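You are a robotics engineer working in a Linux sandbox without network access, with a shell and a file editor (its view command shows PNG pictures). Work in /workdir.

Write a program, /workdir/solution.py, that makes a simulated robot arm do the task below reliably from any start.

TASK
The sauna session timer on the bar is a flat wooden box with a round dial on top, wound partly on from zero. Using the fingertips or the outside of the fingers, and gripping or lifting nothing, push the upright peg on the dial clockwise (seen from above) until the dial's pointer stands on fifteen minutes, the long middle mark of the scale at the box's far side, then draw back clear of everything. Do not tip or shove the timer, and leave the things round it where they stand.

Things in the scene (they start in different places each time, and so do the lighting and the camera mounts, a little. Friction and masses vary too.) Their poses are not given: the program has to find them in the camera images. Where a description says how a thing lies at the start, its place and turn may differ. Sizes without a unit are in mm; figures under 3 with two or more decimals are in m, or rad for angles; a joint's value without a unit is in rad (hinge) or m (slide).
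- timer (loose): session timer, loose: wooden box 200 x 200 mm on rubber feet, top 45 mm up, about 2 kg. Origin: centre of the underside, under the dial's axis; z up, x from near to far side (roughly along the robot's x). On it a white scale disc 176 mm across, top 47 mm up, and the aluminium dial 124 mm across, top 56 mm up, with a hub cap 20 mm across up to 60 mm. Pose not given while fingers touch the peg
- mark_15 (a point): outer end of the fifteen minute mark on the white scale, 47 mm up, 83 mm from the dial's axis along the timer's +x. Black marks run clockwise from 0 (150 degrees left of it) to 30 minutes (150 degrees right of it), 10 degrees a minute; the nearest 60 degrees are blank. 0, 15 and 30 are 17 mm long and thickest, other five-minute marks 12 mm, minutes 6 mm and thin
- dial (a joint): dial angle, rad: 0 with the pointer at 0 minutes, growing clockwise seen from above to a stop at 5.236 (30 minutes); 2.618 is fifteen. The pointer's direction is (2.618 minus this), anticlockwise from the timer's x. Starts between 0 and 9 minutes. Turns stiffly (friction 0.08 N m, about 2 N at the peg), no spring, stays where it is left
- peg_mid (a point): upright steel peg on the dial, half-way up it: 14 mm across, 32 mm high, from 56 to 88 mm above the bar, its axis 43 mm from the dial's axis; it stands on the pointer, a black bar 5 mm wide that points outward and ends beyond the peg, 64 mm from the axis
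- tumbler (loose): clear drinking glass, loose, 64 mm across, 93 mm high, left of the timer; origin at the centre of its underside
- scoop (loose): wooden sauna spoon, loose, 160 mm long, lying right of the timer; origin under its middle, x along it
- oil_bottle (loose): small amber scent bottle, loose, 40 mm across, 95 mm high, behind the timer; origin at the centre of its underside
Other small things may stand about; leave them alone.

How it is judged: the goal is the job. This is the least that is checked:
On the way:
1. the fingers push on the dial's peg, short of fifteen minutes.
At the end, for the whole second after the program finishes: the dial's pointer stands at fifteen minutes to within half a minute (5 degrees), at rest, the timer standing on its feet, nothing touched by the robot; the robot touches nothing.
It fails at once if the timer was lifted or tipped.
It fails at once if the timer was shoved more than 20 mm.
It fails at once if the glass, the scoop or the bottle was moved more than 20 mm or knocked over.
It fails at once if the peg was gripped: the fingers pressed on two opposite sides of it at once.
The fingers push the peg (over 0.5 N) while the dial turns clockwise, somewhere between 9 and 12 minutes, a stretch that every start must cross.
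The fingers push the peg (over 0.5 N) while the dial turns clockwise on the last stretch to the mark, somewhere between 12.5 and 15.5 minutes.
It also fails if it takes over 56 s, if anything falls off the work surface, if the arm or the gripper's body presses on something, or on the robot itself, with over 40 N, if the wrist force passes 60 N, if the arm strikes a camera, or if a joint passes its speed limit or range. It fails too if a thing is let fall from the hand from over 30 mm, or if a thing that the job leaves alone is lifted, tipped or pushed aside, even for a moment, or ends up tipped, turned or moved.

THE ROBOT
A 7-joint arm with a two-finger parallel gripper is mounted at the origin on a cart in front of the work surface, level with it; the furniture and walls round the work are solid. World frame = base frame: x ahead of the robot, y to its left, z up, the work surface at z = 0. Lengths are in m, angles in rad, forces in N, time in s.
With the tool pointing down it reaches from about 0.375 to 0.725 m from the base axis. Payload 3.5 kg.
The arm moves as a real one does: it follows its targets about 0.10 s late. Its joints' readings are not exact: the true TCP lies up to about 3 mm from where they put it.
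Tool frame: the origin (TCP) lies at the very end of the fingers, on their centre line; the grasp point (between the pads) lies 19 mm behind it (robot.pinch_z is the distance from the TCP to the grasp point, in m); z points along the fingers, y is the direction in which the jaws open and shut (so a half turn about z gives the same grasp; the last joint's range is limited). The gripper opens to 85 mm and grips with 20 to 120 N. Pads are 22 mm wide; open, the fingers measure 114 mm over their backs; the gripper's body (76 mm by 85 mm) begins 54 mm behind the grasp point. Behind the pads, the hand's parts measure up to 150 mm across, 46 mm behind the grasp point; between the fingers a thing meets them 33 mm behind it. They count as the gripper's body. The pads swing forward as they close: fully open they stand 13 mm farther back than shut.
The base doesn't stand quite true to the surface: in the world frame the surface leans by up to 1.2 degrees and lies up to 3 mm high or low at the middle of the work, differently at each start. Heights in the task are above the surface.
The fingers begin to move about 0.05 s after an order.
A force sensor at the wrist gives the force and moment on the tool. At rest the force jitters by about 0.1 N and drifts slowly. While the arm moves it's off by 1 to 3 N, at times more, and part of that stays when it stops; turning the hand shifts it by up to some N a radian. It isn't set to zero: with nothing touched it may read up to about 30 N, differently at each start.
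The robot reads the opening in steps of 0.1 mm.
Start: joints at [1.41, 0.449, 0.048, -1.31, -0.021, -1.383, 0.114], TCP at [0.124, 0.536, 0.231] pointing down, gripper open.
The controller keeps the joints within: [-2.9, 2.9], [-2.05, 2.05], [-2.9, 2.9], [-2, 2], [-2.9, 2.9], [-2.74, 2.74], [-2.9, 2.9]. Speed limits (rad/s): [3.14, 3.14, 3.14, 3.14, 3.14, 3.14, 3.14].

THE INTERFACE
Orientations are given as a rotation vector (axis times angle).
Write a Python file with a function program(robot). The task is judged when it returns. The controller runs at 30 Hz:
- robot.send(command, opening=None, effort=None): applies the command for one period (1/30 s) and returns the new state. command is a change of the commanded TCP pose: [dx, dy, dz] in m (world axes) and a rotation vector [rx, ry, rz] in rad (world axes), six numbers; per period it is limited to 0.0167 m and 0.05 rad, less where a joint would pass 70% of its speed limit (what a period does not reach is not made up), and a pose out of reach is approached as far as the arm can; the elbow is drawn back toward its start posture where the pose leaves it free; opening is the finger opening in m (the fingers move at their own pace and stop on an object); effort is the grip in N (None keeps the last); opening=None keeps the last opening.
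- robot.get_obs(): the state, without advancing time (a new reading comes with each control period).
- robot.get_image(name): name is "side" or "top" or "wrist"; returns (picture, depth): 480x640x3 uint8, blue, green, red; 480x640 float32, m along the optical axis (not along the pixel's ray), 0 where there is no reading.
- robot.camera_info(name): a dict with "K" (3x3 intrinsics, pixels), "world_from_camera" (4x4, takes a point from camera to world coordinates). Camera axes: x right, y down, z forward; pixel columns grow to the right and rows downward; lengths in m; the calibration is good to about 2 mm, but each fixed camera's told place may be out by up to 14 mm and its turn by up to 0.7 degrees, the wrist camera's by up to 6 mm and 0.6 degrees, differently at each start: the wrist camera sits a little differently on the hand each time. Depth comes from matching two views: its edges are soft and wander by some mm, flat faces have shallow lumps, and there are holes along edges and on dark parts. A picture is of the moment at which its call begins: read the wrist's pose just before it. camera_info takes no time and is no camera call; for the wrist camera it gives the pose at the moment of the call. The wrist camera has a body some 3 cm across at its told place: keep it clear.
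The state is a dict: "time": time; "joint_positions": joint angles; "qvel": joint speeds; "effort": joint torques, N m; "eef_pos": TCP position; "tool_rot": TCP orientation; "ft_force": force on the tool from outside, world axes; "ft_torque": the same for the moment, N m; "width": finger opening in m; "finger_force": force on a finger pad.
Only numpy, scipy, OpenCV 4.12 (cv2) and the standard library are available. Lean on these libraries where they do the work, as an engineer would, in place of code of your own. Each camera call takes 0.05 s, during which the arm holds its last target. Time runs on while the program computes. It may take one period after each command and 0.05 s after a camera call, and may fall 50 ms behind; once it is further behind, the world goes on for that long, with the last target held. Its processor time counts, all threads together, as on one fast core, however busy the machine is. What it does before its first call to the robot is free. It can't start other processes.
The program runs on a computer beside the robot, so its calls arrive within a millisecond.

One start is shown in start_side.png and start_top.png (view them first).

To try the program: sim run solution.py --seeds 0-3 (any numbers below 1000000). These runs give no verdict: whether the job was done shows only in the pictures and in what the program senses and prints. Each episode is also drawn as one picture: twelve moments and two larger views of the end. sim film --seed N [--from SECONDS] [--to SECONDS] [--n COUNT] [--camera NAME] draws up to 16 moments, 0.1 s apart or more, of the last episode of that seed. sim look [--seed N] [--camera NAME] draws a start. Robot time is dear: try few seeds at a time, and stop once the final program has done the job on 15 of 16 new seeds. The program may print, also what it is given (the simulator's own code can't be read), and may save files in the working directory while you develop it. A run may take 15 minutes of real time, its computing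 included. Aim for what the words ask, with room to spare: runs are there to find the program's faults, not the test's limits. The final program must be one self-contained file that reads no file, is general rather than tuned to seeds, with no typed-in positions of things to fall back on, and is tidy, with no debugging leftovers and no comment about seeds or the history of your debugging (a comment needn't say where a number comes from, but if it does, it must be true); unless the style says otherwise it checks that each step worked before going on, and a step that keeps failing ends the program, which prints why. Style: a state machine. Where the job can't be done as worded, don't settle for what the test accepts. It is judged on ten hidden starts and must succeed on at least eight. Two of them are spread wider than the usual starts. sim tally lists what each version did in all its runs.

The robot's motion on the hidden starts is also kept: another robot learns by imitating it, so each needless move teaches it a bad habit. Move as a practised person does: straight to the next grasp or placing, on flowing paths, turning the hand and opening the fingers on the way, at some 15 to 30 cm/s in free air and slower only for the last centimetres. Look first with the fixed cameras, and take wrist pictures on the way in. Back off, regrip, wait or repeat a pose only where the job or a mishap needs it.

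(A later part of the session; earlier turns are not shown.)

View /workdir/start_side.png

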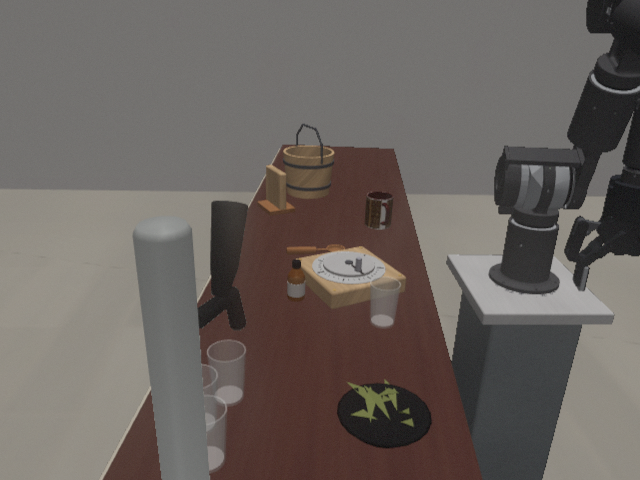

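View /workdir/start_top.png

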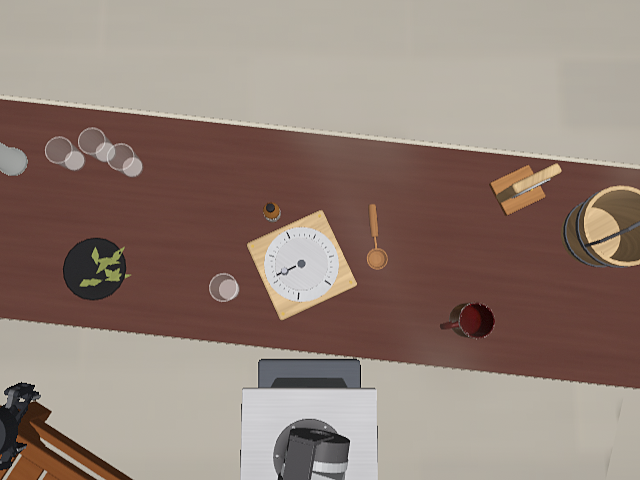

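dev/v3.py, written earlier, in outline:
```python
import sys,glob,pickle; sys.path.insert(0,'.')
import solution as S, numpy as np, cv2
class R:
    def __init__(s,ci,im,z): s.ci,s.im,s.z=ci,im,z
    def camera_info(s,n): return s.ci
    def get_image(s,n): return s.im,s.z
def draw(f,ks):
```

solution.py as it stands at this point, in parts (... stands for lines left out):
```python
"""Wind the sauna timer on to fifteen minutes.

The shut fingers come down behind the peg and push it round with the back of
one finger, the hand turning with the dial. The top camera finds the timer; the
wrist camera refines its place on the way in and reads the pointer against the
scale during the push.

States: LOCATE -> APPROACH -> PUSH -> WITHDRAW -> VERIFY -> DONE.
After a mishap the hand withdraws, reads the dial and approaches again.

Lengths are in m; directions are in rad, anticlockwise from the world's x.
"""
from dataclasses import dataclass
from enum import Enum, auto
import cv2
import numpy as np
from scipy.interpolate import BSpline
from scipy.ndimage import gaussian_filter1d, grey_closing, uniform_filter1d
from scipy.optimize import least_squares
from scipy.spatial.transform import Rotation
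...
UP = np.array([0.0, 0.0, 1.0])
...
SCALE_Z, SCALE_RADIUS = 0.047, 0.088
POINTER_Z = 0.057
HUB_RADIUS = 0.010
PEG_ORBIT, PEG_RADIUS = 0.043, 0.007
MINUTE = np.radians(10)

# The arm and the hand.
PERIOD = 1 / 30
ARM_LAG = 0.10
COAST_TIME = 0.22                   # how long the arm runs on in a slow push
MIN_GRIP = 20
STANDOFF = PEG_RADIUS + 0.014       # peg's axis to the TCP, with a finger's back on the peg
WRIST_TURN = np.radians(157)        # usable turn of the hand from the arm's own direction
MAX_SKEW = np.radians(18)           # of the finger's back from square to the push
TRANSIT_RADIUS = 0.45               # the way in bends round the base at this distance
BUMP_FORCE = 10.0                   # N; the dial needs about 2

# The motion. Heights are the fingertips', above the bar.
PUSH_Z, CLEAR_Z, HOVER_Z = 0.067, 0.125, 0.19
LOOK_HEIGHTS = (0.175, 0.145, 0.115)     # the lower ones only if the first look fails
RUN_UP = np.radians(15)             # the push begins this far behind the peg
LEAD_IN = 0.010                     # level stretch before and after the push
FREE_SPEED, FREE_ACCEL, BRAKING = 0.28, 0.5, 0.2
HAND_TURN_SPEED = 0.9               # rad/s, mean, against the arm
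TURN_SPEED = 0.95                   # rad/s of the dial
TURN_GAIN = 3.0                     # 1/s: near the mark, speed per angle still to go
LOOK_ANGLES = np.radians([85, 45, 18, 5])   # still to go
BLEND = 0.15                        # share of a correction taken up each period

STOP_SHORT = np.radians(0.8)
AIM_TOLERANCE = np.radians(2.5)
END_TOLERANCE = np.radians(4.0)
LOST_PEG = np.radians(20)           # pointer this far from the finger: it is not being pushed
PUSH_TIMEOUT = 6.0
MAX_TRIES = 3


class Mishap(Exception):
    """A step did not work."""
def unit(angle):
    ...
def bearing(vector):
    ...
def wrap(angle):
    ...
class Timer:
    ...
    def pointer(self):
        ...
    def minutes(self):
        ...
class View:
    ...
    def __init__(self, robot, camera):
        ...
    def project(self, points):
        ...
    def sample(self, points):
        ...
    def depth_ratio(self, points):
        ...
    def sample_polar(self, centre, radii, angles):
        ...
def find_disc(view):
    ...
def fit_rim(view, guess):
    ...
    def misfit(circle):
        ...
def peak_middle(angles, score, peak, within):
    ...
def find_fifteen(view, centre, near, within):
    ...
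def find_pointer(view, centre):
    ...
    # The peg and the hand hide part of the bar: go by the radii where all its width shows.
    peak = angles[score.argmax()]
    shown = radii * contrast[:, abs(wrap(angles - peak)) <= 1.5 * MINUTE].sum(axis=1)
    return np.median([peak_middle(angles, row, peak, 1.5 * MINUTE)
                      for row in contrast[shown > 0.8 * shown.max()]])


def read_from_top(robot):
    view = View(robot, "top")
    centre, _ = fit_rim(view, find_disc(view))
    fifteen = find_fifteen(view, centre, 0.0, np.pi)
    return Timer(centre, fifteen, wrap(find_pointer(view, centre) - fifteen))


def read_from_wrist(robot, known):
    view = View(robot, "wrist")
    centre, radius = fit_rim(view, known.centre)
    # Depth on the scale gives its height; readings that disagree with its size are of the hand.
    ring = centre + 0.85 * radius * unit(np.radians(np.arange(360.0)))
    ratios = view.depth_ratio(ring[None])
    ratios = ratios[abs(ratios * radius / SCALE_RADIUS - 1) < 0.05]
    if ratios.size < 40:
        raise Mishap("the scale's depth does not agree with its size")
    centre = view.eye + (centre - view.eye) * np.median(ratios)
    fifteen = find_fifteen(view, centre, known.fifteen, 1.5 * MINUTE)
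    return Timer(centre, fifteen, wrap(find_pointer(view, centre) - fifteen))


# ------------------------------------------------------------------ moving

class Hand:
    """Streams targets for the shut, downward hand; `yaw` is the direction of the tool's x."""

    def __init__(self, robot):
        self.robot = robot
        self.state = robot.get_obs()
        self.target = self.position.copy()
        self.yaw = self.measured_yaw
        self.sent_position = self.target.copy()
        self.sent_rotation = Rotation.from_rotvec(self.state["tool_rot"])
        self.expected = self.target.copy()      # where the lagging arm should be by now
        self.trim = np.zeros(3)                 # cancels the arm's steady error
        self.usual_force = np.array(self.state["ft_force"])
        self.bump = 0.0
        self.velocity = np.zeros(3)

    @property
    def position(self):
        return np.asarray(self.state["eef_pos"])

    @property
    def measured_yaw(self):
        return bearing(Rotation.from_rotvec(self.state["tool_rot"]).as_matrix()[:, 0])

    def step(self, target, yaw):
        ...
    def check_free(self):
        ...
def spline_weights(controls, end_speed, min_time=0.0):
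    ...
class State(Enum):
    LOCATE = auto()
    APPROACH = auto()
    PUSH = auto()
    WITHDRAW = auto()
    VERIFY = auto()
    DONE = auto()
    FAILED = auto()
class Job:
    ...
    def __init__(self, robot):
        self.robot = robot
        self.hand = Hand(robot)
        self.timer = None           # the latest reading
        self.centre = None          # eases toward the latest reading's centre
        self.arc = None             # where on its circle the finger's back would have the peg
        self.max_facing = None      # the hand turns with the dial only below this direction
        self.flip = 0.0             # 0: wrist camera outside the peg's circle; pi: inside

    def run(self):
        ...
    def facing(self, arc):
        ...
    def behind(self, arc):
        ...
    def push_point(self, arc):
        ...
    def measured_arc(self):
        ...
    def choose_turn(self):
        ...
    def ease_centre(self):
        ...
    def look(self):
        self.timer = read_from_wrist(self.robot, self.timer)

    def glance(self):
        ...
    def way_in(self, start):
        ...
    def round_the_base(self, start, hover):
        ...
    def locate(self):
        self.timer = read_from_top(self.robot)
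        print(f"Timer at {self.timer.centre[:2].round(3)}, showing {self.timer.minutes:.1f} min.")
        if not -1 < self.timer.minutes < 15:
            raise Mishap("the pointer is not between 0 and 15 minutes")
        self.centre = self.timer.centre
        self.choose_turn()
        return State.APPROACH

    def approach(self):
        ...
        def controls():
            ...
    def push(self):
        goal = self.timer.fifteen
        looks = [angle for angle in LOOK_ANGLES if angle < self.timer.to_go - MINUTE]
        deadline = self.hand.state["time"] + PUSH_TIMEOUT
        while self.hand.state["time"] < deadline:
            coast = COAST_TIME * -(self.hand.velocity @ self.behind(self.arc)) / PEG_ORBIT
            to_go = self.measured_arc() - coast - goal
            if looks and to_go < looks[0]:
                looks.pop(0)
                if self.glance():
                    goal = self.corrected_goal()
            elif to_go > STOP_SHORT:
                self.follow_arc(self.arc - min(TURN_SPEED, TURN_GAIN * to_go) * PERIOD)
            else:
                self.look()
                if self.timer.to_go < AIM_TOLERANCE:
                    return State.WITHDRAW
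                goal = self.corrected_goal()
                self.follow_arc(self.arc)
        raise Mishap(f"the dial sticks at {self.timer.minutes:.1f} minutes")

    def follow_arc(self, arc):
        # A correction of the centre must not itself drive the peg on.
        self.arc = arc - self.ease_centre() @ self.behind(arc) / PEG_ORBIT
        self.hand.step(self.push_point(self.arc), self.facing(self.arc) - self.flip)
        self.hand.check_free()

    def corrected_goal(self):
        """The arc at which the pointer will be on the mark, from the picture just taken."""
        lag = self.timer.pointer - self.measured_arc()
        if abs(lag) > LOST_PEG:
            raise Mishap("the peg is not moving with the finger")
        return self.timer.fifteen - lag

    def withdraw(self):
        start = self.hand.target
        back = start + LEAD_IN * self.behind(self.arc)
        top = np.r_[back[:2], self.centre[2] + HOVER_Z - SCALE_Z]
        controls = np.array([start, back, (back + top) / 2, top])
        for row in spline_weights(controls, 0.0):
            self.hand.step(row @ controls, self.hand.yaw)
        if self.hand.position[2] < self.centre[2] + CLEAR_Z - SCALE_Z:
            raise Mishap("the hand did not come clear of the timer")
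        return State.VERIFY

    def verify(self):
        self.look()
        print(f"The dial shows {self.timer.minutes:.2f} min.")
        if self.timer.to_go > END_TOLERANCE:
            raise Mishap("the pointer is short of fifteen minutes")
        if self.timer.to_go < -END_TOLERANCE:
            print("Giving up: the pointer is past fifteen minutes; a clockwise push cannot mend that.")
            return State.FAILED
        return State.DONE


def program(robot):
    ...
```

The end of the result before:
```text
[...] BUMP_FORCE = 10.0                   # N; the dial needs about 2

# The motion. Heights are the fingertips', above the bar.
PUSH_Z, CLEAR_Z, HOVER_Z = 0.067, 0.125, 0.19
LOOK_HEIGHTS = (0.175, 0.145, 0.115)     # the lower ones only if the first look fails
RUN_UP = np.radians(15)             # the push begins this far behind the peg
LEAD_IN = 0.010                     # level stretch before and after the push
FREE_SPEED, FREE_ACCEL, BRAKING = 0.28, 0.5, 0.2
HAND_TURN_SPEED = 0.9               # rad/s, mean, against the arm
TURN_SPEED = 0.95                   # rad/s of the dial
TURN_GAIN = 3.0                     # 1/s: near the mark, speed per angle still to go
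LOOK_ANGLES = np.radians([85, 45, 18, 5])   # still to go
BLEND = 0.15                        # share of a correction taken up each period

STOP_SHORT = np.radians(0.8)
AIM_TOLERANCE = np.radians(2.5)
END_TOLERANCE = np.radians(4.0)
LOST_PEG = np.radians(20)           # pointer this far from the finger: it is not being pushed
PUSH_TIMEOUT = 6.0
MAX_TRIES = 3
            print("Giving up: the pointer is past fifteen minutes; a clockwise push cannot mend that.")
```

```bash
cd /workdir; python3 - <<'E'
s=open('solution.py').read()
def rep(a,b):
    global s
    assert s.count(a)==1,a
    s=s.replace(a,b)
rep("""print("Giving up: the pointer is past fifteen minutes; a clockwise push cannot mend that.")""","""print("Giving up: the pointer is past fifteen minutes.")""")
rep("""LOST_PEG = np""","""FIRST_LEAD = np.radians(10)         # assumed until measured, so as to stop short
LOST_PEG = np""")
rep("""        self.max_facing = None ""","""        self.lead = FIRST_LEAD      # how far the peg runs ahead of where the arm's readings put it
        self.max_facing = None """)
rep("        goal = self.timer.fifteen\n","")
rep("self.timer.to_go - MINUTE]","self.timer.to_go - 2 * RUN_UP]")
rep("self.measured_arc() - coast - goal","self.measured_arc() - self.lead - coast - self.timer.fifteen")
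s=s.replace("goal = self.corrected_goal()","self.measure_lead()")
a=s.index("    def corrected_goal"); b=s.index("    def withdraw")
s=s[:a]+'''    def measure_lead(self):
        """Set the arm's readings against the pointer in the picture just taken."""
        lead = self.measured_arc() - self.timer.pointer
        if abs(lead) > LOST_PEG:
            raise Mishap("the peg is not moving with the finger")
        self.lead = lead

'''+s[b:]
rep("# rad/s, mean, against the arm","# rad/s, mean, on the way in")
rep("HOVER_Z = 0.067, 0.125, 0.19\nLOOK_HEIGHTS = (0.175, 0.145, 0.115)     #","HOVER_Z = 0.067, 0.125, 0.19\nLOOK_HEIGHTS = (0.175, 0.145, 0.115)        #")
open('solution.py','w').write(s)
E
awk 'length>100' solution.py; sim run solution.py --seeds 100-107 | grep -v drawn
```

```text
seed 100: ran (7.63 s)
  peaks (forces smoothed over 0.04 s; joint_speed as a share of its limit): {'wrist_N': 3.28, 'joint_speed': 0.37}
  printed:
    Timer at [0.528 0.123], showing 8.6 min.
    The dial shows 15.03 min.
    DONE
seed 101: ran (9.48 s)
  peaks (forces smoothed over 0.04 s; joint_speed as a share of its limit): {'wrist_N': 3.49, 'joint_speed': 0.35}
  printed:
    Timer at [ 0.516 -0.043], showing 3.5 min.
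    The dial shows 14.83 min.
    DONE
seed 102: ran (8.8 s)
  peaks (forces smoothed over 0.04 s; joint_speed as a share of its limit): {'wrist_N': 3.16, 'joint_speed': 0.29}
  printed:
    Timer at [0.563 0.14 ], showing 8.0 min.
    The dial shows 14.87 min.
    DONE
seed 103: ran (10.24 s, 0.06 s of it while the program computed)
  peaks (forces smoothed over 0.04 s; joint_speed as a share of its limit): {'wrist_N': 3.43, 'joint_speed': 0.35}
  printed:
    Timer at [ 0.541 -0.133], showing 2.3 min.
    The dial shows 14.85 min.
    DONE
seed 104: ran (9.23 s)
  peaks (forces smoothed over 0.04 s; joint_speed as a share of its limit): {'wrist_N': 3.35, 'joint_speed': 0.33}
  printed:
    Timer at [0.547 0.082], showing 3.4 min.
    The dial shows 14.88 min.
    DONE
seed 105: ran (8.85 s)
  peaks (forces smoothed over 0.04 s; joint_speed as a share of its limit): {'wrist_N': 3.55, 'joint_speed': 0.34}
  printed:
    Timer at [0.616 0.226], showing 4.1 min.
    The dial shows 14.77 min.
    DONE
seed 106: ran (9.92 s)
  peaks (forces smoothed over 0.04 s; joint_speed as a share of its limit): {'wrist_N': 3.39, 'joint_speed': 0.33}
  printed:
    Timer at [ 0.545 -0.237], showing 6.2 min.
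    The dial shows 14.88 min.
    DONE
seed 107: ran (9.93 s)
  peaks (forces smoothed over 0.04 s; joint_speed as a share of its limit): {'wrist_N': 3.26, 'joint_speed': 0.39}
  printed:
    Timer at [ 0.532 -0.083], showing 2.7 min.
    The dial shows 14.77 min.
    DONE
8 run
```

```bash
cd /workdir; python3 - <<'E'
s=open('solution.py').read()
def rep(a,b):
    global s
    assert s.count(a)==1,a
    s=s.replace(a,b)
rep("STOP_SHORT = np.radians(0.8)\nAIM_TOLERANCE = np.radians(2.5)","AIM_TOLERANCE = np.radians(2.0)")
rep("TURN_SPEED = 0.95                   # rad/s of the dial","TURN_SPEED, CREEP_SPEED = 0.95, 0.06        # rad/s of the dial")
rep("""            elif to_go > STOP_SHORT:
                self.follow_arc(self.arc - min(TURN_SPEED, TURN_GAIN * to_go) * PERIOD)
""","""            elif to_go > 0:
                speed = np.clip(TURN_GAIN * to_go, CREEP_SPEED, TURN_SPEED)
                self.follow_arc(self.arc - speed * PERIOD)
""")
open('solution.py','w').write(s)
E
sim run solution.py --seeds 200-207 | grep -v drawn
```

```text
seed 200: ran (9.6 s)
  peaks (forces smoothed over 0.04 s; joint_speed as a share of its limit): {'wrist_N': 3.73, 'joint_speed': 0.35}
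  printed:
    Timer at [0.609 0.143], showing 1.4 min.
    The dial shows 14.86 min.
    DONE
seed 201: ran (10.17 s)
  peaks (forces smoothed over 0.04 s; joint_speed as a share of its limit): {'wrist_N': 3.81, 'joint_speed': 0.4}
  printed:
    Timer at [0.536 0.1  ], showing 1.0 min.
    The dial shows 15.01 min.
    DONE
seed 202: ran (9.95 s)
  peaks (forces smoothed over 0.04 s; joint_speed as a share of its limit): {'wrist_N': 3.74, 'joint_speed': 0.39}
  printed:
    Timer at [ 0.555 -0.114], showing 1.5 min.
    The dial shows 14.98 min.
    DONE
seed 203: ran (9.7 s)
  peaks (forces smoothed over 0.04 s; joint_speed as a share of its limit): {'wrist_N': 3.23, 'joint_speed': 0.33}
  printed:
    Timer at [ 0.518 -0.096], showing 4.3 min.
    The dial shows 14.95 min.
    DONE
seed 204: ran (9.12 s)
  peaks (forces smoothed over 0.04 s; joint_speed as a share of its limit): {'wrist_N': 3.24, 'joint_speed': 0.31}
  printed:
    Timer at [0.453 0.084], showing 4.7 min.
    The dial shows 14.99 min.
    DONE
seed 205: ran (10.48 s)
  peaks (forces smoothed over 0.04 s; joint_speed as a share of its limit): {'wrist_N': 3.5, 'joint_speed': 0.35}
  printed:
    Timer at [ 0.549 -0.135], showing 3.9 min.
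    The dial shows 14.87 min.
    DONE
seed 206: ran (9.18 s)
  peaks (forces smoothed over 0.04 s; joint_speed as a share of its limit): {'wrist_N': 3.28, 'joint_speed': 0.32}
  printed:
    Timer at [ 0.462 -0.017], showing 7.0 min.
    The dial shows 14.95 min.
    DONE
seed 207: ran (11.13 s)
  peaks (forces smoothed over 0.04 s; joint_speed as a share of its limit): {'wrist_N': 4.66, 'joint_speed': 0.36}
  printed:
    Timer at [ 0.493 -0.031], showing 0.4 min.
    The dial shows 14.91 min.
    DONE
8 run
```

```bash
cd /workdir; sim run solution.py --seeds 208-215 | grep -v drawn; sim tally; python3 - <<'E'
import cv2,glob,numpy as np
ims=[cv2.resize(cv2.imread(glob.glob(f'pics/film_*_{s}.png')[0])[675:,:600],(480,360),interpolation=cv2.INTER_AREA) for s in range(200,216)]
cv2.imwrite('dev/a.png',np.vstack([np.hstack(ims[k:k+4]) for k in range(0,16,4)]))
E
sim film --seed 207 --from 3 --to 9.8 --n 16 --camera wrist
```

View /workdir/dev/a.png

```text
seed 208: ran (9.75 s)
  peaks (forces smoothed over 0.04 s; joint_speed as a share of its limit): {'wrist_N': 3.12, 'joint_speed': 0.34}
  printed:
    Timer at [ 0.585 -0.059], showing 6.9 min.
    The dial shows 14.95 min.
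    DONE
seed 209: ran (9.42 s)
  peaks (forces smoothed over 0.04 s; joint_speed as a share of its limit): {'wrist_N': 3.39, 'joint_speed': 0.31}
  printed:
    Timer at [ 0.509 -0.082], showing 6.7 min.
    The dial shows 14.99 min.
    DONE
seed 210: ran (7.95 s)
  peaks (forces smoothed over 0.04 s; joint_speed as a share of its limit): {'wrist_N': 3.41, 'joint_speed': 0.33}
  printed:
    Timer at [0.444 0.135], showing 6.4 min.
    The dial shows 14.86 min.
    DONE
seed 211: ran (9.65 s)
  peaks (forces smoothed over 0.04 s; joint_speed as a share of its limit): {'wrist_N': 3.51, 'joint_speed': 0.33}
  printed:
    Timer at [ 0.507 -0.101], showing 6.7 min.
    The dial shows 14.94 min.
    DONE
seed 212: ran (9.08 s)
  peaks (forces smoothed over 0.04 s; joint_speed as a share of its limit): {'wrist_N': 10.07, 'joint_speed': 0.44}
  printed:
    Timer at [ 0.515 -0.127], showing 4.5 min.
    The dial shows 15.24 min.
    DONE
seed 213: ran (9.22 s)
  peaks (forces smoothed over 0.04 s; joint_speed as a share of its limit): {'wrist_N': 3.39, 'joint_speed': 0.47}
  printed:
    Timer at [0.463 0.168], showing 3.2 min.
    The dial shows 14.94 min.
    DONE
seed 214: ran (10.07 s)
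  peaks (forces smoothed over 0.04 s; joint_speed as a share of its limit): {'wrist_N': 4.25, 'joint_speed': 0.39}
  printed:
    Timer at [ 0.503 -0.023], showing 1.3 min.
    The dial shows 14.95 min.
    DONE
seed 215: ran (9.45 s)
  peaks (forces smoothed over 0.04 s; joint_speed as a share of its limit): {'wrist_N': 2.99, 'joint_speed': 0.33}
  printed:
    Timer at [ 0.586 -0.08 ], showing 8.5 min.
    The dial shows 14.97 min.
    DONE
8 run
version 1, dev/cap.py: 16 runs, on seeds 0-15; peak wrist force 0 N, highest fall 0 mm, largest shift of a thing to be left alone 0 mm
version 2, dev/hover.py: 2 runs, on seeds 6,12; peak wrist force 1 N, highest fall 0 mm, largest shift of a thing to be left alone 0 mm
version 3, dev/s.py: 4 runs, on seeds 0-3; peak wrist force 4 N, highest fall 0 mm, largest shift of a thing to be left alone 0 mm
version 4, dev/s.py: 3 runs, on seeds 1-2,13; peak wrist force 4 N, highest fall 0 mm, largest shift of a thing to be left alone 0 mm
version 5, dev/sB.py: 3 runs, on seeds 13-15; peak wrist force 4 N, highest fall 0 mm, largest shift of a thing to be left alone 0 mm
version 6, dev/sB.py: 1 runs, on seeds 14; peak wrist force 4 N, highest fall 0 mm, largest shift of a thing to be left alone 0 mm
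version 7, dev/s.py: 3 runs, on seeds 3,5,14; peak wrist force 4 N, highest fall 0 mm, largest shift of a thing to be left alone 0 mm
version 8, dev/sF.py: 1 runs, on seeds 6; peak wrist force 3 N, highest fall 0 mm, largest shift of a thing to be left alone 0 mm
version 9, solution.py: 8 runs, on seeds 100-107; peak wrist force 4 N, highest fall 0 mm, largest shift of a thing to be left alone 0 mm
version 10, solution.py as it stands: 16 runs, on seeds 200-215; peak wrist force 10 N, highest fall 0 mm, largest shift of a thing to be left alone 0 mm
picture: /workdir/pics/part_0_207.png
```

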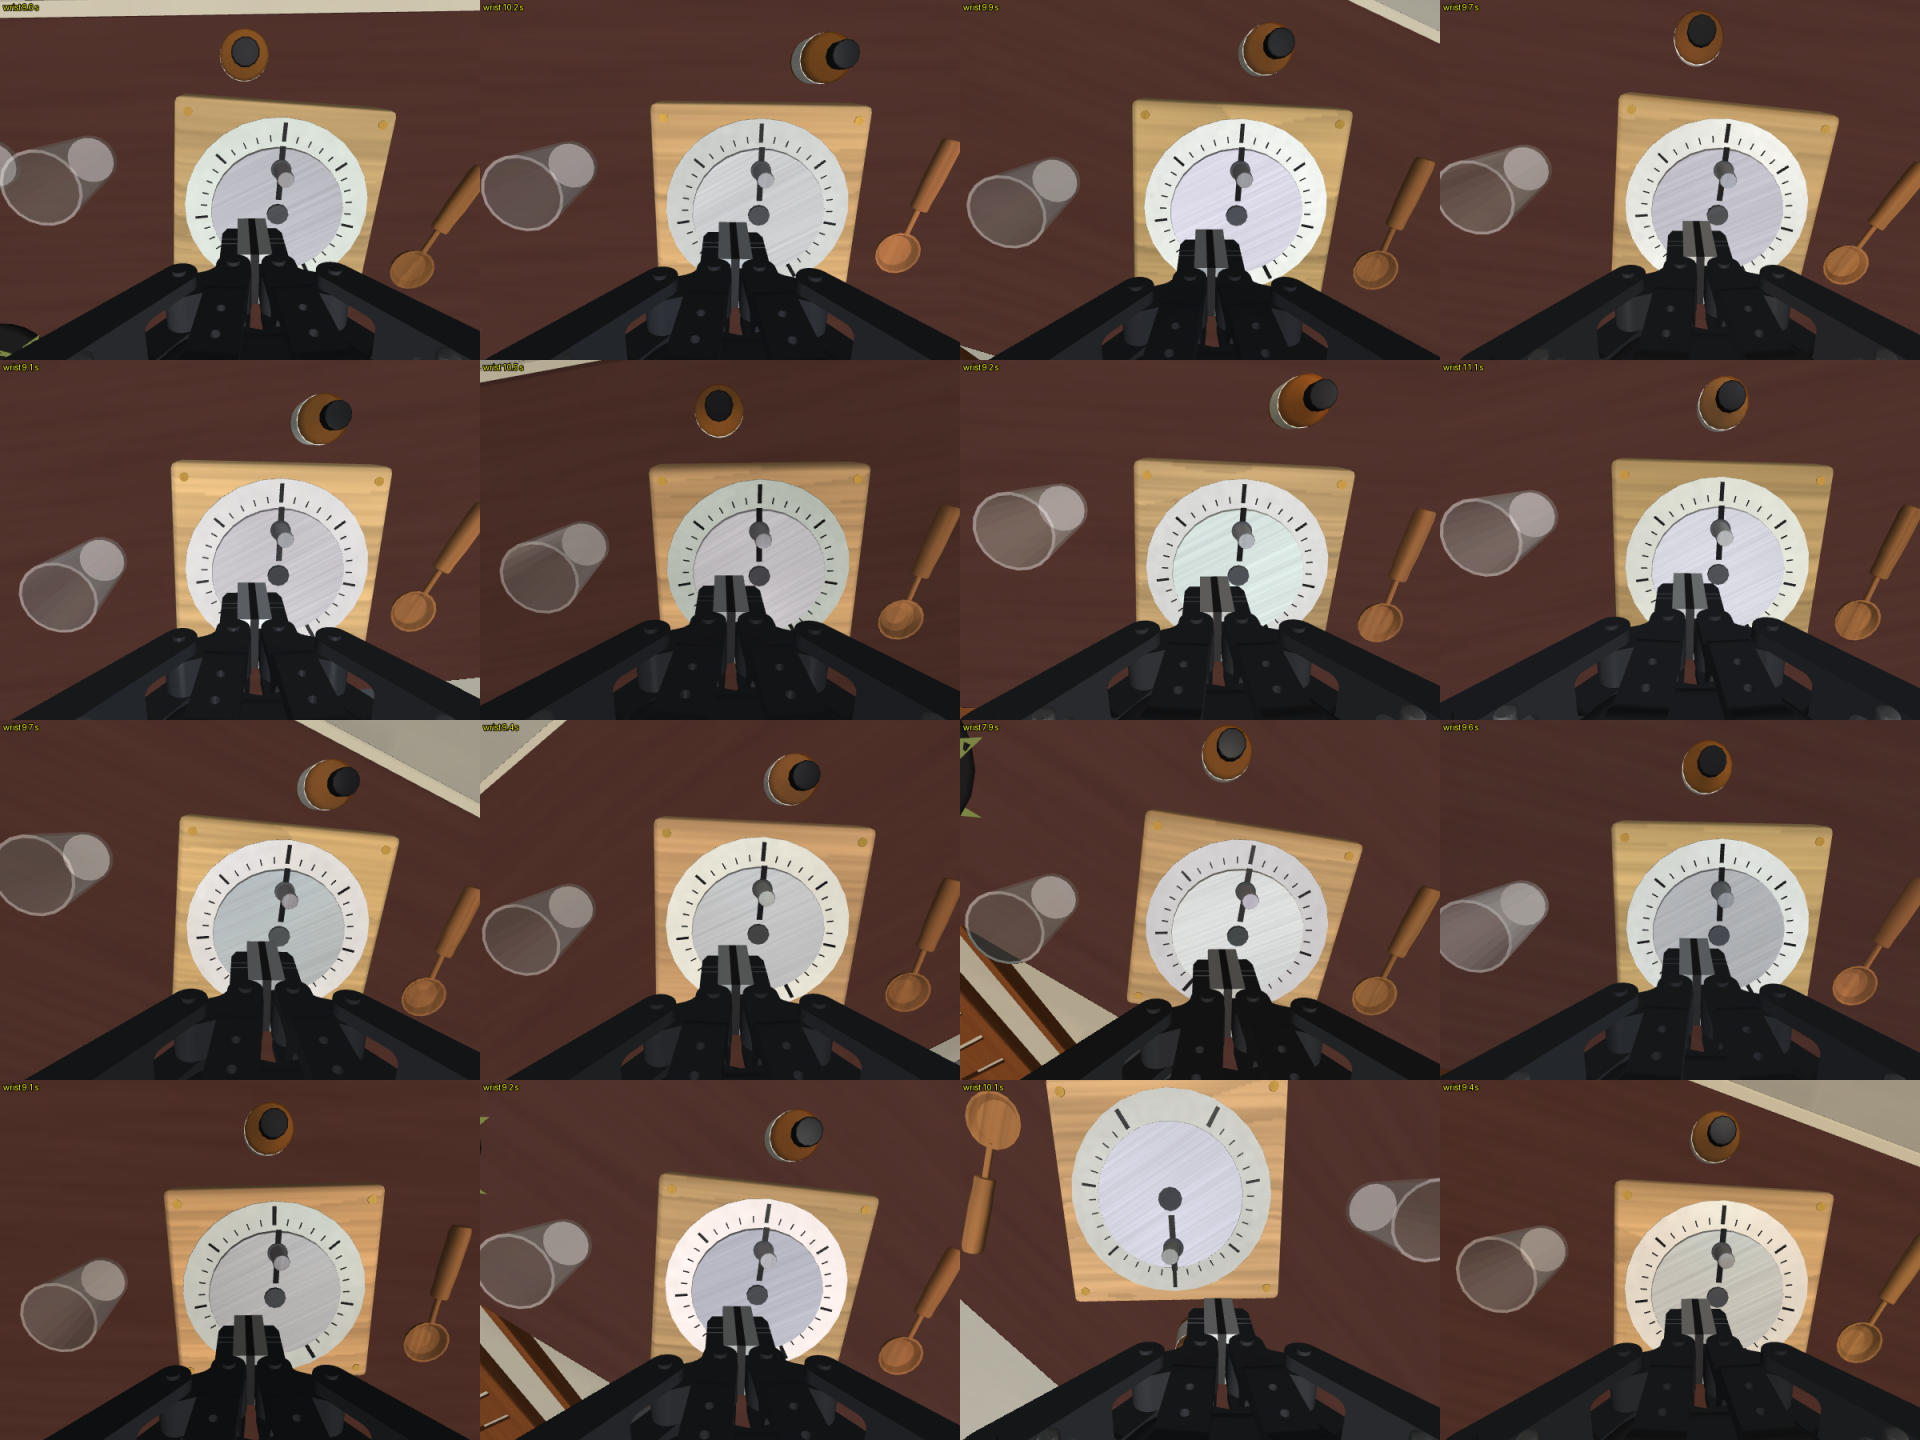

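```bash
cd /workdir; cat solution.py dev/log.py > dev/s.py; sim run dev/s.py --seeds 212; python3 - <<'E'
import glob,pickle,numpy as np
from scipy.spatial.transform import Rotation as R
np.set_printoptions(suppress=True,linewidth=200)
log,pics=pickle.load(open(sorted(glob.glob('dev/run_*.pkl'))[-1],'rb'))
f0=log[0][1]['ft_force']
for c,o in log[85::3]: print('%.2f'%o['time'],(o['eef_pos']*1e3).round(1),R.from_rotvec(o['tool_rot']).inv().apply(o['ft_force']-f0).round(1),o['width'],round(o['finger_force'],1))
E
sim film --seed 212 --from 3.4 --to 7 --n 16 --camera wrist
```

```text
seed 212: ran (9.08 s)
  peaks (forces smoothed over 0.04 s; joint_speed as a share of its limit): {'wrist_N': 10.07, 'joint_speed': 0.44}
  printed:
    Timer at [ 0.515 -0.127], showing 4.5 min.
      t2.98 c[ 511.6 -134.8   54.1] 15@-2.6 togo 105.09 lag -11.1 peg_in_tool [-34.3  36.1 134.2] trim [-1.1 -0.4 -3.4] bump 1.0 q7 -1.88
      t5.07 c[ 507.7 -130.6   54.3] 15@-3.5 togo 61.39 lag 2.9 peg_in_tool [ 2.2 19.1 19.5] trim [-0.6 -0.5 -2.2] bump 2.3 q7 -1.27
      t5.68 c[ 505.4 -126.8   55. ] 15@-3.3 togo 22.04 lag 3.0 peg_in_tool [ 2.8 19.  19.1] trim [ 0.   0.4 -2. ] bump 7.0 q7 -0.65
      t6.13 c[ 505.1 -124.    55.3] 15@-3.0 togo 6.78 lag 1.3 peg_in_tool [-2.3 20.  19.2] trim [-1.  -0.1 -2. ] bump 3.7 q7 -0.29
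      t6.13 c[ 505.1 -123.9   55.2] 15@-3.0 togo 5.04 lag -0.2 peg_in_tool [-2.3 21.2 19.3] trim [-1.  -0.1 -2. ] bump 3.7 q7 -0.29
      t6.27 c[ 505.1 -123.6   55.3] 15@-2.8 togo 2.75 lag 1.3 peg_in_tool [-2.5 20.  19.4] trim [-1.  -0.3 -1.9] bump 5.0 q7 -0.24
      t6.35 c[ 505.1 -123.7   55.2] 15@-2.8 togo 1.49 lag 1.3 peg_in_tool [-2.3 20.  19.7] trim [-1.  -0.4 -1.9] bump 4.7 q7 -0.23
      t7.73 c[ 503.7 -123.6   54.9] 15@-2.7 togo -2.40 lag -10.8 peg_in_tool [ -3.3  29.  142.4] trim [-1.  -0.3 -2. ] bump 0.6 q7 -0.09
    The dial shows 15.24 min.
    DONE
      q4 min -1.73 q7 -2.00..0.11
seed 212 drawn, picture: /workdir/pics/film_58_212.png
1 run
2.92 [457.4 -50.4 191.5] [ 0.3 -0.2 -0.4] 0.0 0.0
3.07 [461.1 -83.  181.4] [-2.  -1.1 -0.2] 0.0 0.0
3.17 [464.2 -92.8 173.1] [-0.1 -0.2 -0.9] 0.0 0.0
3.27 [463.5 -99.2 156.9] [-1.9 -0.4  0.1] 0.0 0.0
3.37 [ 462.8 -100.6  140. ] [-0.2  0.3  0.8] 0.0 0.0
3.47 [ 462.3 -101.3  124.5] [ 1.3  0.8 -0.1] 0.0 0.0
3.57 [ 462.1 -101.7  110.6] [ 0.5 -0.1 -0.6] 0.0 0.0
3.67 [ 462.1 -102.    98.4] [ 0.2 -0.1 -0.5] 0.0 0.0
3.77 [ 463.  -101.7   87.8] [-0.4  0.2 -0.1] 0.0 0.0
3.87 [ 465.1 -101.2   79.4] [-0.   1.1 -0.2] 0.0 0.0
3.97 [466.8 -99.8  73.5] [ 0.6 -0.7  0.6] 0.0 0.0
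4.07 [471.8 -98.7  72.8] [ 0.7 -0.3 -0. ] 0.0 0.0
4.17 [477.3 -97.8  73.4] [ 0.9 -0.4 -0.2] 0.0 0.0
4.27 [481.1 -96.7  73.7] [ 0.2  0.  -0.8] 0.0 0.0
4.37 [484.3 -94.9  73.7] [-1.5  1.1 -0.9] -0.0 0.9
4.47 [486.6 -92.8  73.6] [ 1.1 -3.1 -1. ] -0.0 1.0
4.57 [490.7 -90.6  73.6] [ 0.3 -2.8 -1.3] -0.0 0.9
4.67 [495.  -88.9  73.7] [-1.4 -2.2 -0.8] -0.0 0.9
4.77 [499.4 -87.7  73.7] [-0.1 -1.6 -1.8] -0.0 0.9
4.87 [503.9 -86.9  73.8] [-0.4 -1.9 -1.5] -0.0 1.0
4.97 [508.4 -86.7  73.8] [-1.9 -3.3  0.1] -0.0 1.3
5.07 [512.8 -86.9  73.8] [-2.4 -1.5 -1.2] -0.0 1.5
5.22 [517.7 -87.6  73.7] [-2.4 -2.2 -1.1] -0.0 1.8
5.32 [521.9 -88.2  73.8] [-4.7 -2.  -2. ] -0.0 2.5
5.42 [526.2 -89.7  73.8] [-6.  -1.1 -2.4] -0.0 2.7
5.52 [530.3 -91.9  73.9] [-7.  -2.2 -2.2] -0.0 2.9
5.62 [533.9 -94.5  74. ] [-7.6 -1.  -2.7] -0.0 3.1
5.77 [538.9 -97.6  73.9] [-4.5  2.4 -0.6] -0.0 0.8
5.87 [544.6 -95.2  74.3] [0.4 0.2 0.2] -0.0 0.4
5.97 [546.5 -96.6  74.4] [ 0.1 -0.5 -0.9] -0.0 1.1
6.07 [548.8 -99.3  74.5] [ 0.6 -1.4  0.6] -0.0 1.2
6.27 [ 551.2 -103.7   74.7] [ 1.1 -1.9  2.6] -0.0 1.1
6.47 [ 550.9 -107.1   75. ] [ 2.6 -1.7 -0.4] -0.0 1.1
6.57 [ 550.9 -107.2   75.3] [0.3 0.6 0.5] -0.0 0.0
6.67 [ 550.1 -106.3   79.6] [0.  2.  0.1] 0.0 0.0
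6.77 [ 548.6 -101.7   89.1] [-0.7 -0.4  1.4] 0.0 0.0
6.87 [549.3 -99.2 105.3] [0.2 0.2 0.7] 0.0 0.0
6.97 [550.5 -98.  123.1] [ 0.5  0.3 -0.6] 0.0 0.0
7.07 [550.7 -97.7 139.5] [ 0.3  0.5 -1. ] 0.0 0.0
7.17 [550.7 -98.2 153.8] [0.1 1.  0. ] 0.0 0.0
7.27 [550.7 -98.7 166.2] [ 0.4  0.1 -0.1] 0.0 0.0
7.37 [551.  -98.3 176.6] [ 0.2 -0.4 -0.8] 0.0 0.0
7.47 [551.1 -98.2 184.9] [-0.3  0.4 -1.1] 0.0 0.0
7.57 [551.1 -98.1 191.2] [ 0.   0.4 -0.2] 0.0 0.0
7.67 [551.1 -98.1 195.5] [-0.1  0.4 -0.2] 0.0 0.0
picture: /workdir/pics/part_1_212.png
```

```bash
cd /workdir; python3 - <<'E'
s=open('solution.py').read()
def rep(a,b):
    global s
    assert s.count(a)==1,a
    s=s.replace(a,b)
rep("def read_from_top(robot):",'''def find_mount_error(view, tcp, tool):
    """How far off the wrist camera sees the shut fingertips, along the tool's axes."""
    forward, sideways = np.arange(0.030, -0.010, -0.0005), np.arange(-0.025, 0.025, 0.0005)
    x, y = np.meshgrid(forward, sideways, indexing="ij")
    ratio = view.depth_ratio(tcp + np.stack([x, y, np.zeros_like(x)], axis=-1) @ tool.T)
    fingers = ((ratio > 0) & (ratio < 1.15)).astype(np.uint8)
    fingers = cv2.medianBlur(fingers, 5).astype(bool)
    # Coming from the camera's side, the pads' edge is the first thing met.
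    front = int((fingers.sum(axis=1) >= 16).argmax())
    pads = fingers[front:front + 12]
    if front == 0 or not pads[-1].any():
        raise Mishap("the fingertips cannot be made out")
    error = np.array([forward[front] - PAD_WIDTH / 2, y[front:front + 12][pads].mean(), 0.0])
    if np.linalg.norm(error) > MAX_MOUNT_ERROR:
        raise Mishap("the fingertips are not where the camera should see them")
    return error


def read_from_top(robot):''')
rep("MIN_GRIP = 20\n","MIN_GRIP = 20\nPAD_WIDTH = 0.022\nMAX_MOUNT_ERROR = 0.014\n")
open('solution.py','w').write(s)
E
cat > dev/t3.py <<'E'
import sys,glob,pickle; sys.path.insert(0,'.'); sys.path.insert(0,'dev')
import solution as S, numpy as np
from v3 import R
from scipy.spatial.transform import Rotation as Ro
np.set_printoptions(suppress=True,linewidth=200,precision=1)
for f in sorted(glob.glob('dev/run_*.pkl')):
    log,pics=pickle.load(open(f,'rb')); t=S.read_from_top(R(*pics[0][1:4])); A=[];b=[];es=[]
    for n,ci,im,z,o in pics[1:]:
        t=S.read_from_wrist(R(ci,im,z),t); M=Ro.from_rotvec(o['tool_rot']).as_matrix()
        if o['eef_pos'][2]<0.1: A.append(np.c_[np.eye(2),M[:2,:2]]); b.append(t.centre[:2])
        else: es.append(S.find_mount_error(S.View(R(ci,im,z),'wrist'),o['eef_pos'],M)[:2]*1e3)
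    e=np.linalg.lstsq(np.vstack(A),np.hstack(b),rcond=None)[0][2:]*1e3
    print('drift',e,'tips',*es,' diff',es[0]-e)
E
python3 dev/t3.py
```

```text
drift [-3.5  3.6] tips [-7.5  5.4] [-7.5  5.5] [-7.5  5. ]  diff [-4.   1.9]
drift [-4.1  3.1] tips [-7.   4.1] [-7.5  4.2] [-7.   4.1]  diff [-2.9  1. ]
drift [-2.5 -2. ] tips [-6.5 -0.7] [-5.5 -0.9] [-6.  -0.9]  diff [-4.   1.3]
drift [-0.5  1.8] tips [-4.   3.6] [-4.   3.8] [-4.5  4.3]  diff [-3.5  1.8]
drift [-0.   5.3] tips [-4.   6.5] [-4.5  6.8]  diff [-4.   1.2]
drift [-4.3  2.8] tips [-7.   4.1] [-7.5  4. ]  diff [-2.7  1.4]
drift [-2.6 -1.9] tips [-6.5 -0.7] [-6.5 -0.7]  diff [-3.9  1.2]
drift [-0.   5.3] tips [-4.   6.5] [-4.5  6.8]  diff [-4.   1.2]
drift [-0.6 -3.7] tips [-4.  -2.6] [-4.  -2.3]  diff [-3.4  1.1]
drift [-2.6  4.2] tips [-6.   4.6] [-6.   5.2]  diff [-3.4  0.4]
drift [-2.6  4.3] tips [-6.   4.6] [-6.5  4.3]  diff [-3.4  0.4]
drift [-2.8  3.3] tips [-5.5  4.7] [-5.5  5.1]  diff [-2.7  1.4]
drift [-0.5  1.9] tips [-4.   3.1] [-4.   3.2]  diff [-3.5  1.2]
drift [4.1 3. ] tips [2.5 4.4] [2.5 4.8]  diff [-1.6  1.4]
drift [-0.1  3.7] tips [-5.5  5.4] [-5.5  5.6] [-5.5  5.1] [-5.5  5.4] [-5.5  5.5] [-5.5  5.5]  diff [-5.4  1.7]
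drift [-6.9 -1.1] tips [-10.   0.] [-10.    0.2]  diff [-3.1  1.1]
```

```bash
cd /workdir; python3 - <<'E'
import glob,pickle,numpy as np,cv2
from scipy.spatial.transform import Rotation as Ro
out=[]
for f in sorted(glob.glob('dev/run_*.pkl'))[-3:]:
    log,pics=pickle.load(open(f,'rb')); n,ci,im,z,o=pics[-1]
    M=Ro.from_rotvec(o['tool_rot']).as_matrix(); T=ci['world_from_camera']
    cr=lambda a:cv2.resize(a[280:400,255:415],None,fx=4,fy=4,interpolation=cv2.INTER_NEAREST)
    a=cr((255*(im/255.)**0.55).astype('u1')); d=cr(cv2.applyColorMap(np.clip((z-.1)/.12*255,0,255).astype('u1'),cv2.COLORMAP_TURBO))
    out.append(np.vstack([a,d]))
    v,u=np.mgrid[:480,:640]; P=((np.stack([u,v,np.ones_like(u)],-1)@np.linalg.inv(ci['K']).T*z[...,None])@T[:3,:3].T+T[:3,3]-o['eef_pos'])@M*1e3
    m=(z>0)&(z<0.17)
    for z0 in range(-40,10,8):
        k=m&(P[...,2]>z0)&(P[...,2]<z0+8)&(abs(P[...,1])<25)
        if k.sum()>20: print(z0,k.sum(),'x',np.percentile(P[k][:,0],[20,50,80]).round(1),'y',np.percentile(P[k][:,1],[2,98]).round(1))
    print()
cv2.imwrite('dev/a.png',np.hstack(out))
E
```

View /workdir/dev/a.png

```text
-40 1561 x [ 1.3 11.9 14.8] y [-14.3  16.6]
-32 820 x [10.8 14.3 14.7] y [-10.2  16.8]
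-24 874 x [10.4 13.8 14.8] y [-8.5 16.3]
-16 720 x [10.4 12.1 14.7] y [-9.1 17.5]
-8 329 x [ 9.8 14.  14.6] y [-10.1  19.1]
0 84 x [ 3.8  8.8 11.2] y [-11.3  23.4]
8 26 x [3.8 6.6 8.3] y [-10.3  23.2]

-40 1081 x [ 7.  10.3 10.8] y [-9.5 17.3]
-32 1180 x [ 6.4  7.3 10.7] y [-8.1 17.6]
-24 1012 x [ 6.5  8.5 10.5] y [-8.6 17.4]
-16 455 x [ 6.1  9.7 10.4] y [-8.9 20.1]
-8 93 x [0.9 4.2 7.4] y [-10.2  23.4]
0 28 x [-11.3  -1.2   3.9] y [-12.2  23.3]

-40 1506 x [-3.9  4.1  5.2] y [-14.7  14. ]
-32 1137 x [0.8 4.5 5.1] y [-13.8  12.6]
-24 944 x [0.7 3.9 4.9] y [-13.8  12.9]
-16 705 x [0.3 4.1 4.8] y [-14.3  13.5]
-8 147 x [-3.8  1.3  3.7] y [-16.3  16.9]
0 39 x [-7.6 -3.4 -0. ] y [-15.7  18.2]
```

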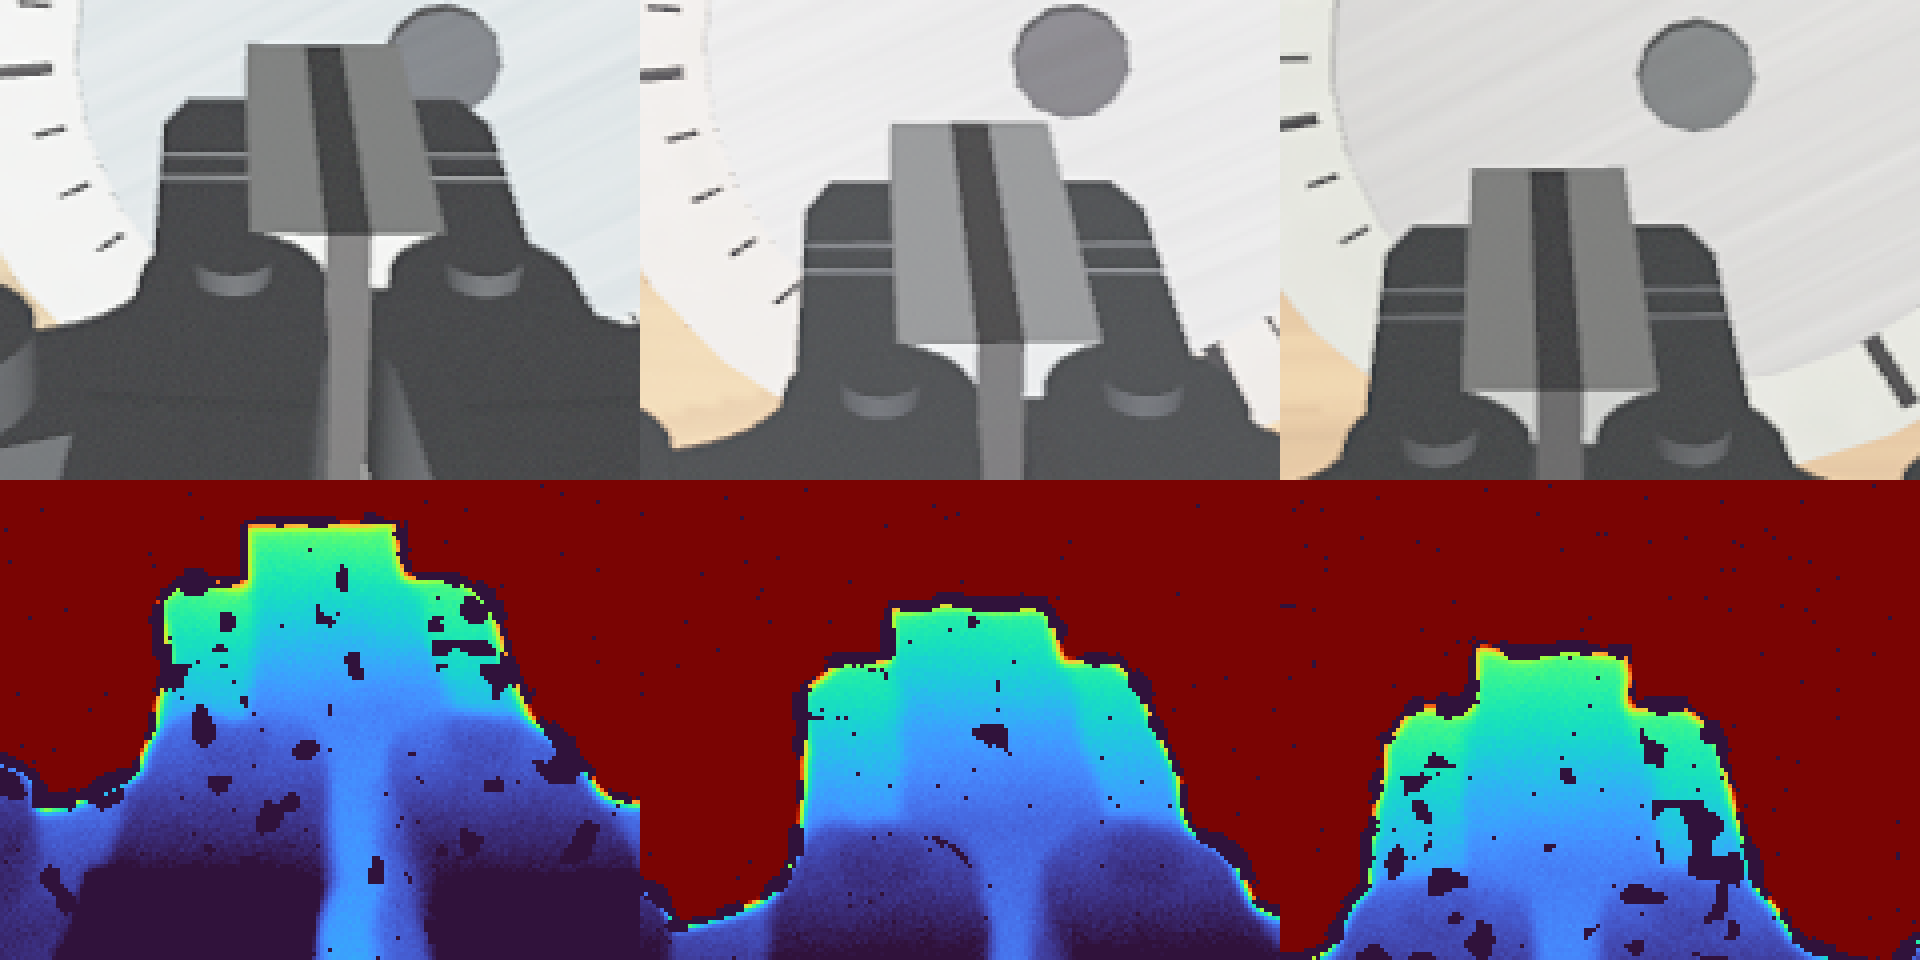

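```bash
cd /workdir; python3 - <<'E'
s=open('solution.py').read()
def rep(a,b):
    global s
    assert s.count(a)==1,a
    s=s.replace(a,b)
a=s.index("def find_mount_error"); b=s.index("def read_from_top")
s=s[:a]+'''def find_mount_error(view, tcp, tool):
    """How far from their true place the wrist camera sees the shut fingertips, in tool axes."""
    x, y = np.mgrid[0.030:-0.025:-0.0005, -0.025:0.025:0.0005]
    plane = np.stack([x, y, np.zeros_like(x)], axis=-1)
    eye = (view.eye - tcp) @ tool
    ratio = view.depth_ratio(tcp + plane @ tool.T)
    solid = (ratio > 0) & (ratio < 1.15)
    fingers = cv2.medianBlur(solid.astype(np.uint8), 5).astype(bool)
    # Their outline, met from the camera's side, gives the ray to the pads' lower edge ...
    front = int((fingers.sum(axis=1) >= 16).argmax())
    if front == 0:
        raise Mishap("the fingertips cannot be made out")
    middle = y[front:front + 8][fingers[front:front + 8]].mean()
    ray = np.array([x[front, 0], middle, 0.0]) - eye
    # ... and the depth of the pads' side face tells how far along that ray the edge is.
    face = solid & (abs(y - middle) < 0.004) & (abs(x[front, 0] - x - 0.008) < 0.004)
    if face.sum() < 50:
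        raise Mishap("there is no depth on the fingertips")
    edge = eye + ray * np.median(ratio[face] * (x[face] - eye[0])) / ray[0]
    error = edge - [PAD_WIDTH / 2, 0.0, 0.0]
    if np.linalg.norm(error) > MAX_MOUNT_ERROR:
        raise Mishap("the fingertips are not where the camera should see them")
    return error


'''+s[b:]
rep("MAX_MOUNT_ERROR = 0.014","MAX_MOUNT_ERROR = 0.020")
rep('''def read_from_top(robot):
    view = View(robot, "top")
''','''def read_from_top(view):
''')
rep('''def read_from_wrist(robot, known):
    view = View(robot, "wrist")
''','''def read_from_wrist(view, known):
''')
rep("read_from_top(self.robot)",'read_from_top(View(self.robot, "top"))')
rep("""        self.timer = read_from_wrist(self.robot, self.timer)
""","""        view = View(self.robot, "wrist")
        if self.mount_error is None:
            self.mount_error = find_mount_error(view, self.hand.position, self.hand.axes)
        view.eye = view.eye - self.hand.axes @ self.mount_error
        self.timer = read_from_wrist(view, self.timer)
""")
rep("""    @property
    def measured_yaw(self):
        return bearing(Rotation.from_rotvec(self.state["tool_rot"]).as_matrix()[:, 0])
""","""    @property
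    def axes(self):
        return Rotation.from_rotvec(self.state["tool_rot"]).as_matrix()

    @property
    def measured_yaw(self):
        return bearing(self.axes[:, 0])
""")
rep("        self.timer = None ","        self.mount_error = None     # of the wrist camera, measured in its first picture\n        self.timer = None ")
rep("PEG_RADIUS + 0.014 ","PEG_RADIUS + 0.013 ")
rep("FIRST_LEAD = np.radians(10) ","FIRST_LEAD = np.radians(5)  ")
rep("""wrist camera refines its place on the way in and reads the pointer against the
scale during the push.""","""wrist camera, corrected by where it sees the fingertips, refines its place on the
way in and reads the pointer against the scale during the push.""")
open('solution.py','w').write(s)
s=open('dev/t3.py').read()
s=s.replace("S.read_from_top(R(*pics[0][1:4]))","S.read_from_top(S.View(R(*pics[0][1:4]),''))").replace("S.read_from_wrist(R(ci,im,z),t)","S.read_from_wrist(S.View(R(ci,im,z),''),t)").replace("M)[:2]*1e3","M)*1e3").replace("*es,' diff',es[0]-e","*es[:2],' diff',es[0][:2]-e,'scale z %.1f'%(t.centre[2]*1e3+es[0][2])")
open('dev/t3.py','w').write(s)
E
python3 dev/t3.py
```

```text
drift [-3.5  3.6] tips [-3.7  4.9 -7.7] [-3.9  5.1 -7.3]  diff [-0.3  1.3] scale z 43.4
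drift [-4.1  3.1] tips [-4.9  3.8 -4.3] [-4.8  3.9 -5.5]  diff [-0.8  0.6] scale z 42.7
drift [-2.5 -2. ] tips [-2.6 -1.7 -8. ] [-2.9 -1.2 -5.4]  diff [-0.1  0.3] scale z 41.9
drift [-0.5  1.8] tips [-0.2  3.3 -8. ] [-0.1  3.  -8.3]  diff [0.2 1.5] scale z 37.7
drift [-0.   5.3] tips [-0.7  5.8 -7.1] [-0.7  5.9 -8.2]  diff [-0.6  0.5] scale z 44.5
drift [-4.3  2.8] tips [-4.9  3.8 -4.3] [-4.9  3.6 -5.3]  diff [-0.6  1. ] scale z 42.7
drift [-2.6 -1.9] tips [-2.6 -1.7 -8. ] [-2.7 -1.4 -7.9]  diff [-0.   0.2] scale z 41.9
drift [-0.   5.3] tips [-0.7  5.8 -7.1] [-0.7  5.9 -8.2]  diff [-0.6  0.5] scale z 44.5
drift [-0.6 -3.7] tips [ 0.  -2.7 -8.6] [ 0.1 -2.9 -8.7]  diff [0.7 1. ] scale z 43.7
drift [-2.6  4.2] tips [-3.   4.2 -6.3] [-3.   4.4 -6.3]  diff [-0.4 -0. ] scale z 44.0
drift [-2.6  4.3] tips [-3.   4.2 -6.3] [-3.2  4.1 -6.9]  diff [-0.3 -0. ] scale z 43.9
drift [-2.8  3.3] tips [-3.   4.3 -5.3] [-3.   4.5 -5.3]  diff [-0.2  1.1] scale z 44.3
drift [-0.5  1.9] tips [-0.2  3.  -8. ] [-0.3  3.1 -8. ]  diff [0.3 1.2] scale z 37.9
drift [4.1 3. ] tips [ 3.8  4.4 -3. ] [ 3.8  4.1 -3. ]  diff [-0.3  1.3] scale z 44.6
drift [-0.1  3.7] tips [ -0.3   4.7 -10.9] [ -0.3   4.9 -10.9]  diff [-0.2  1. ] scale z 45.3
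drift [-6.9 -1.1] tips [-6.  -0.4 -7.8] [-6.1 -0.3 -7.7]  diff [0.9 0.7] scale z 47.1
```

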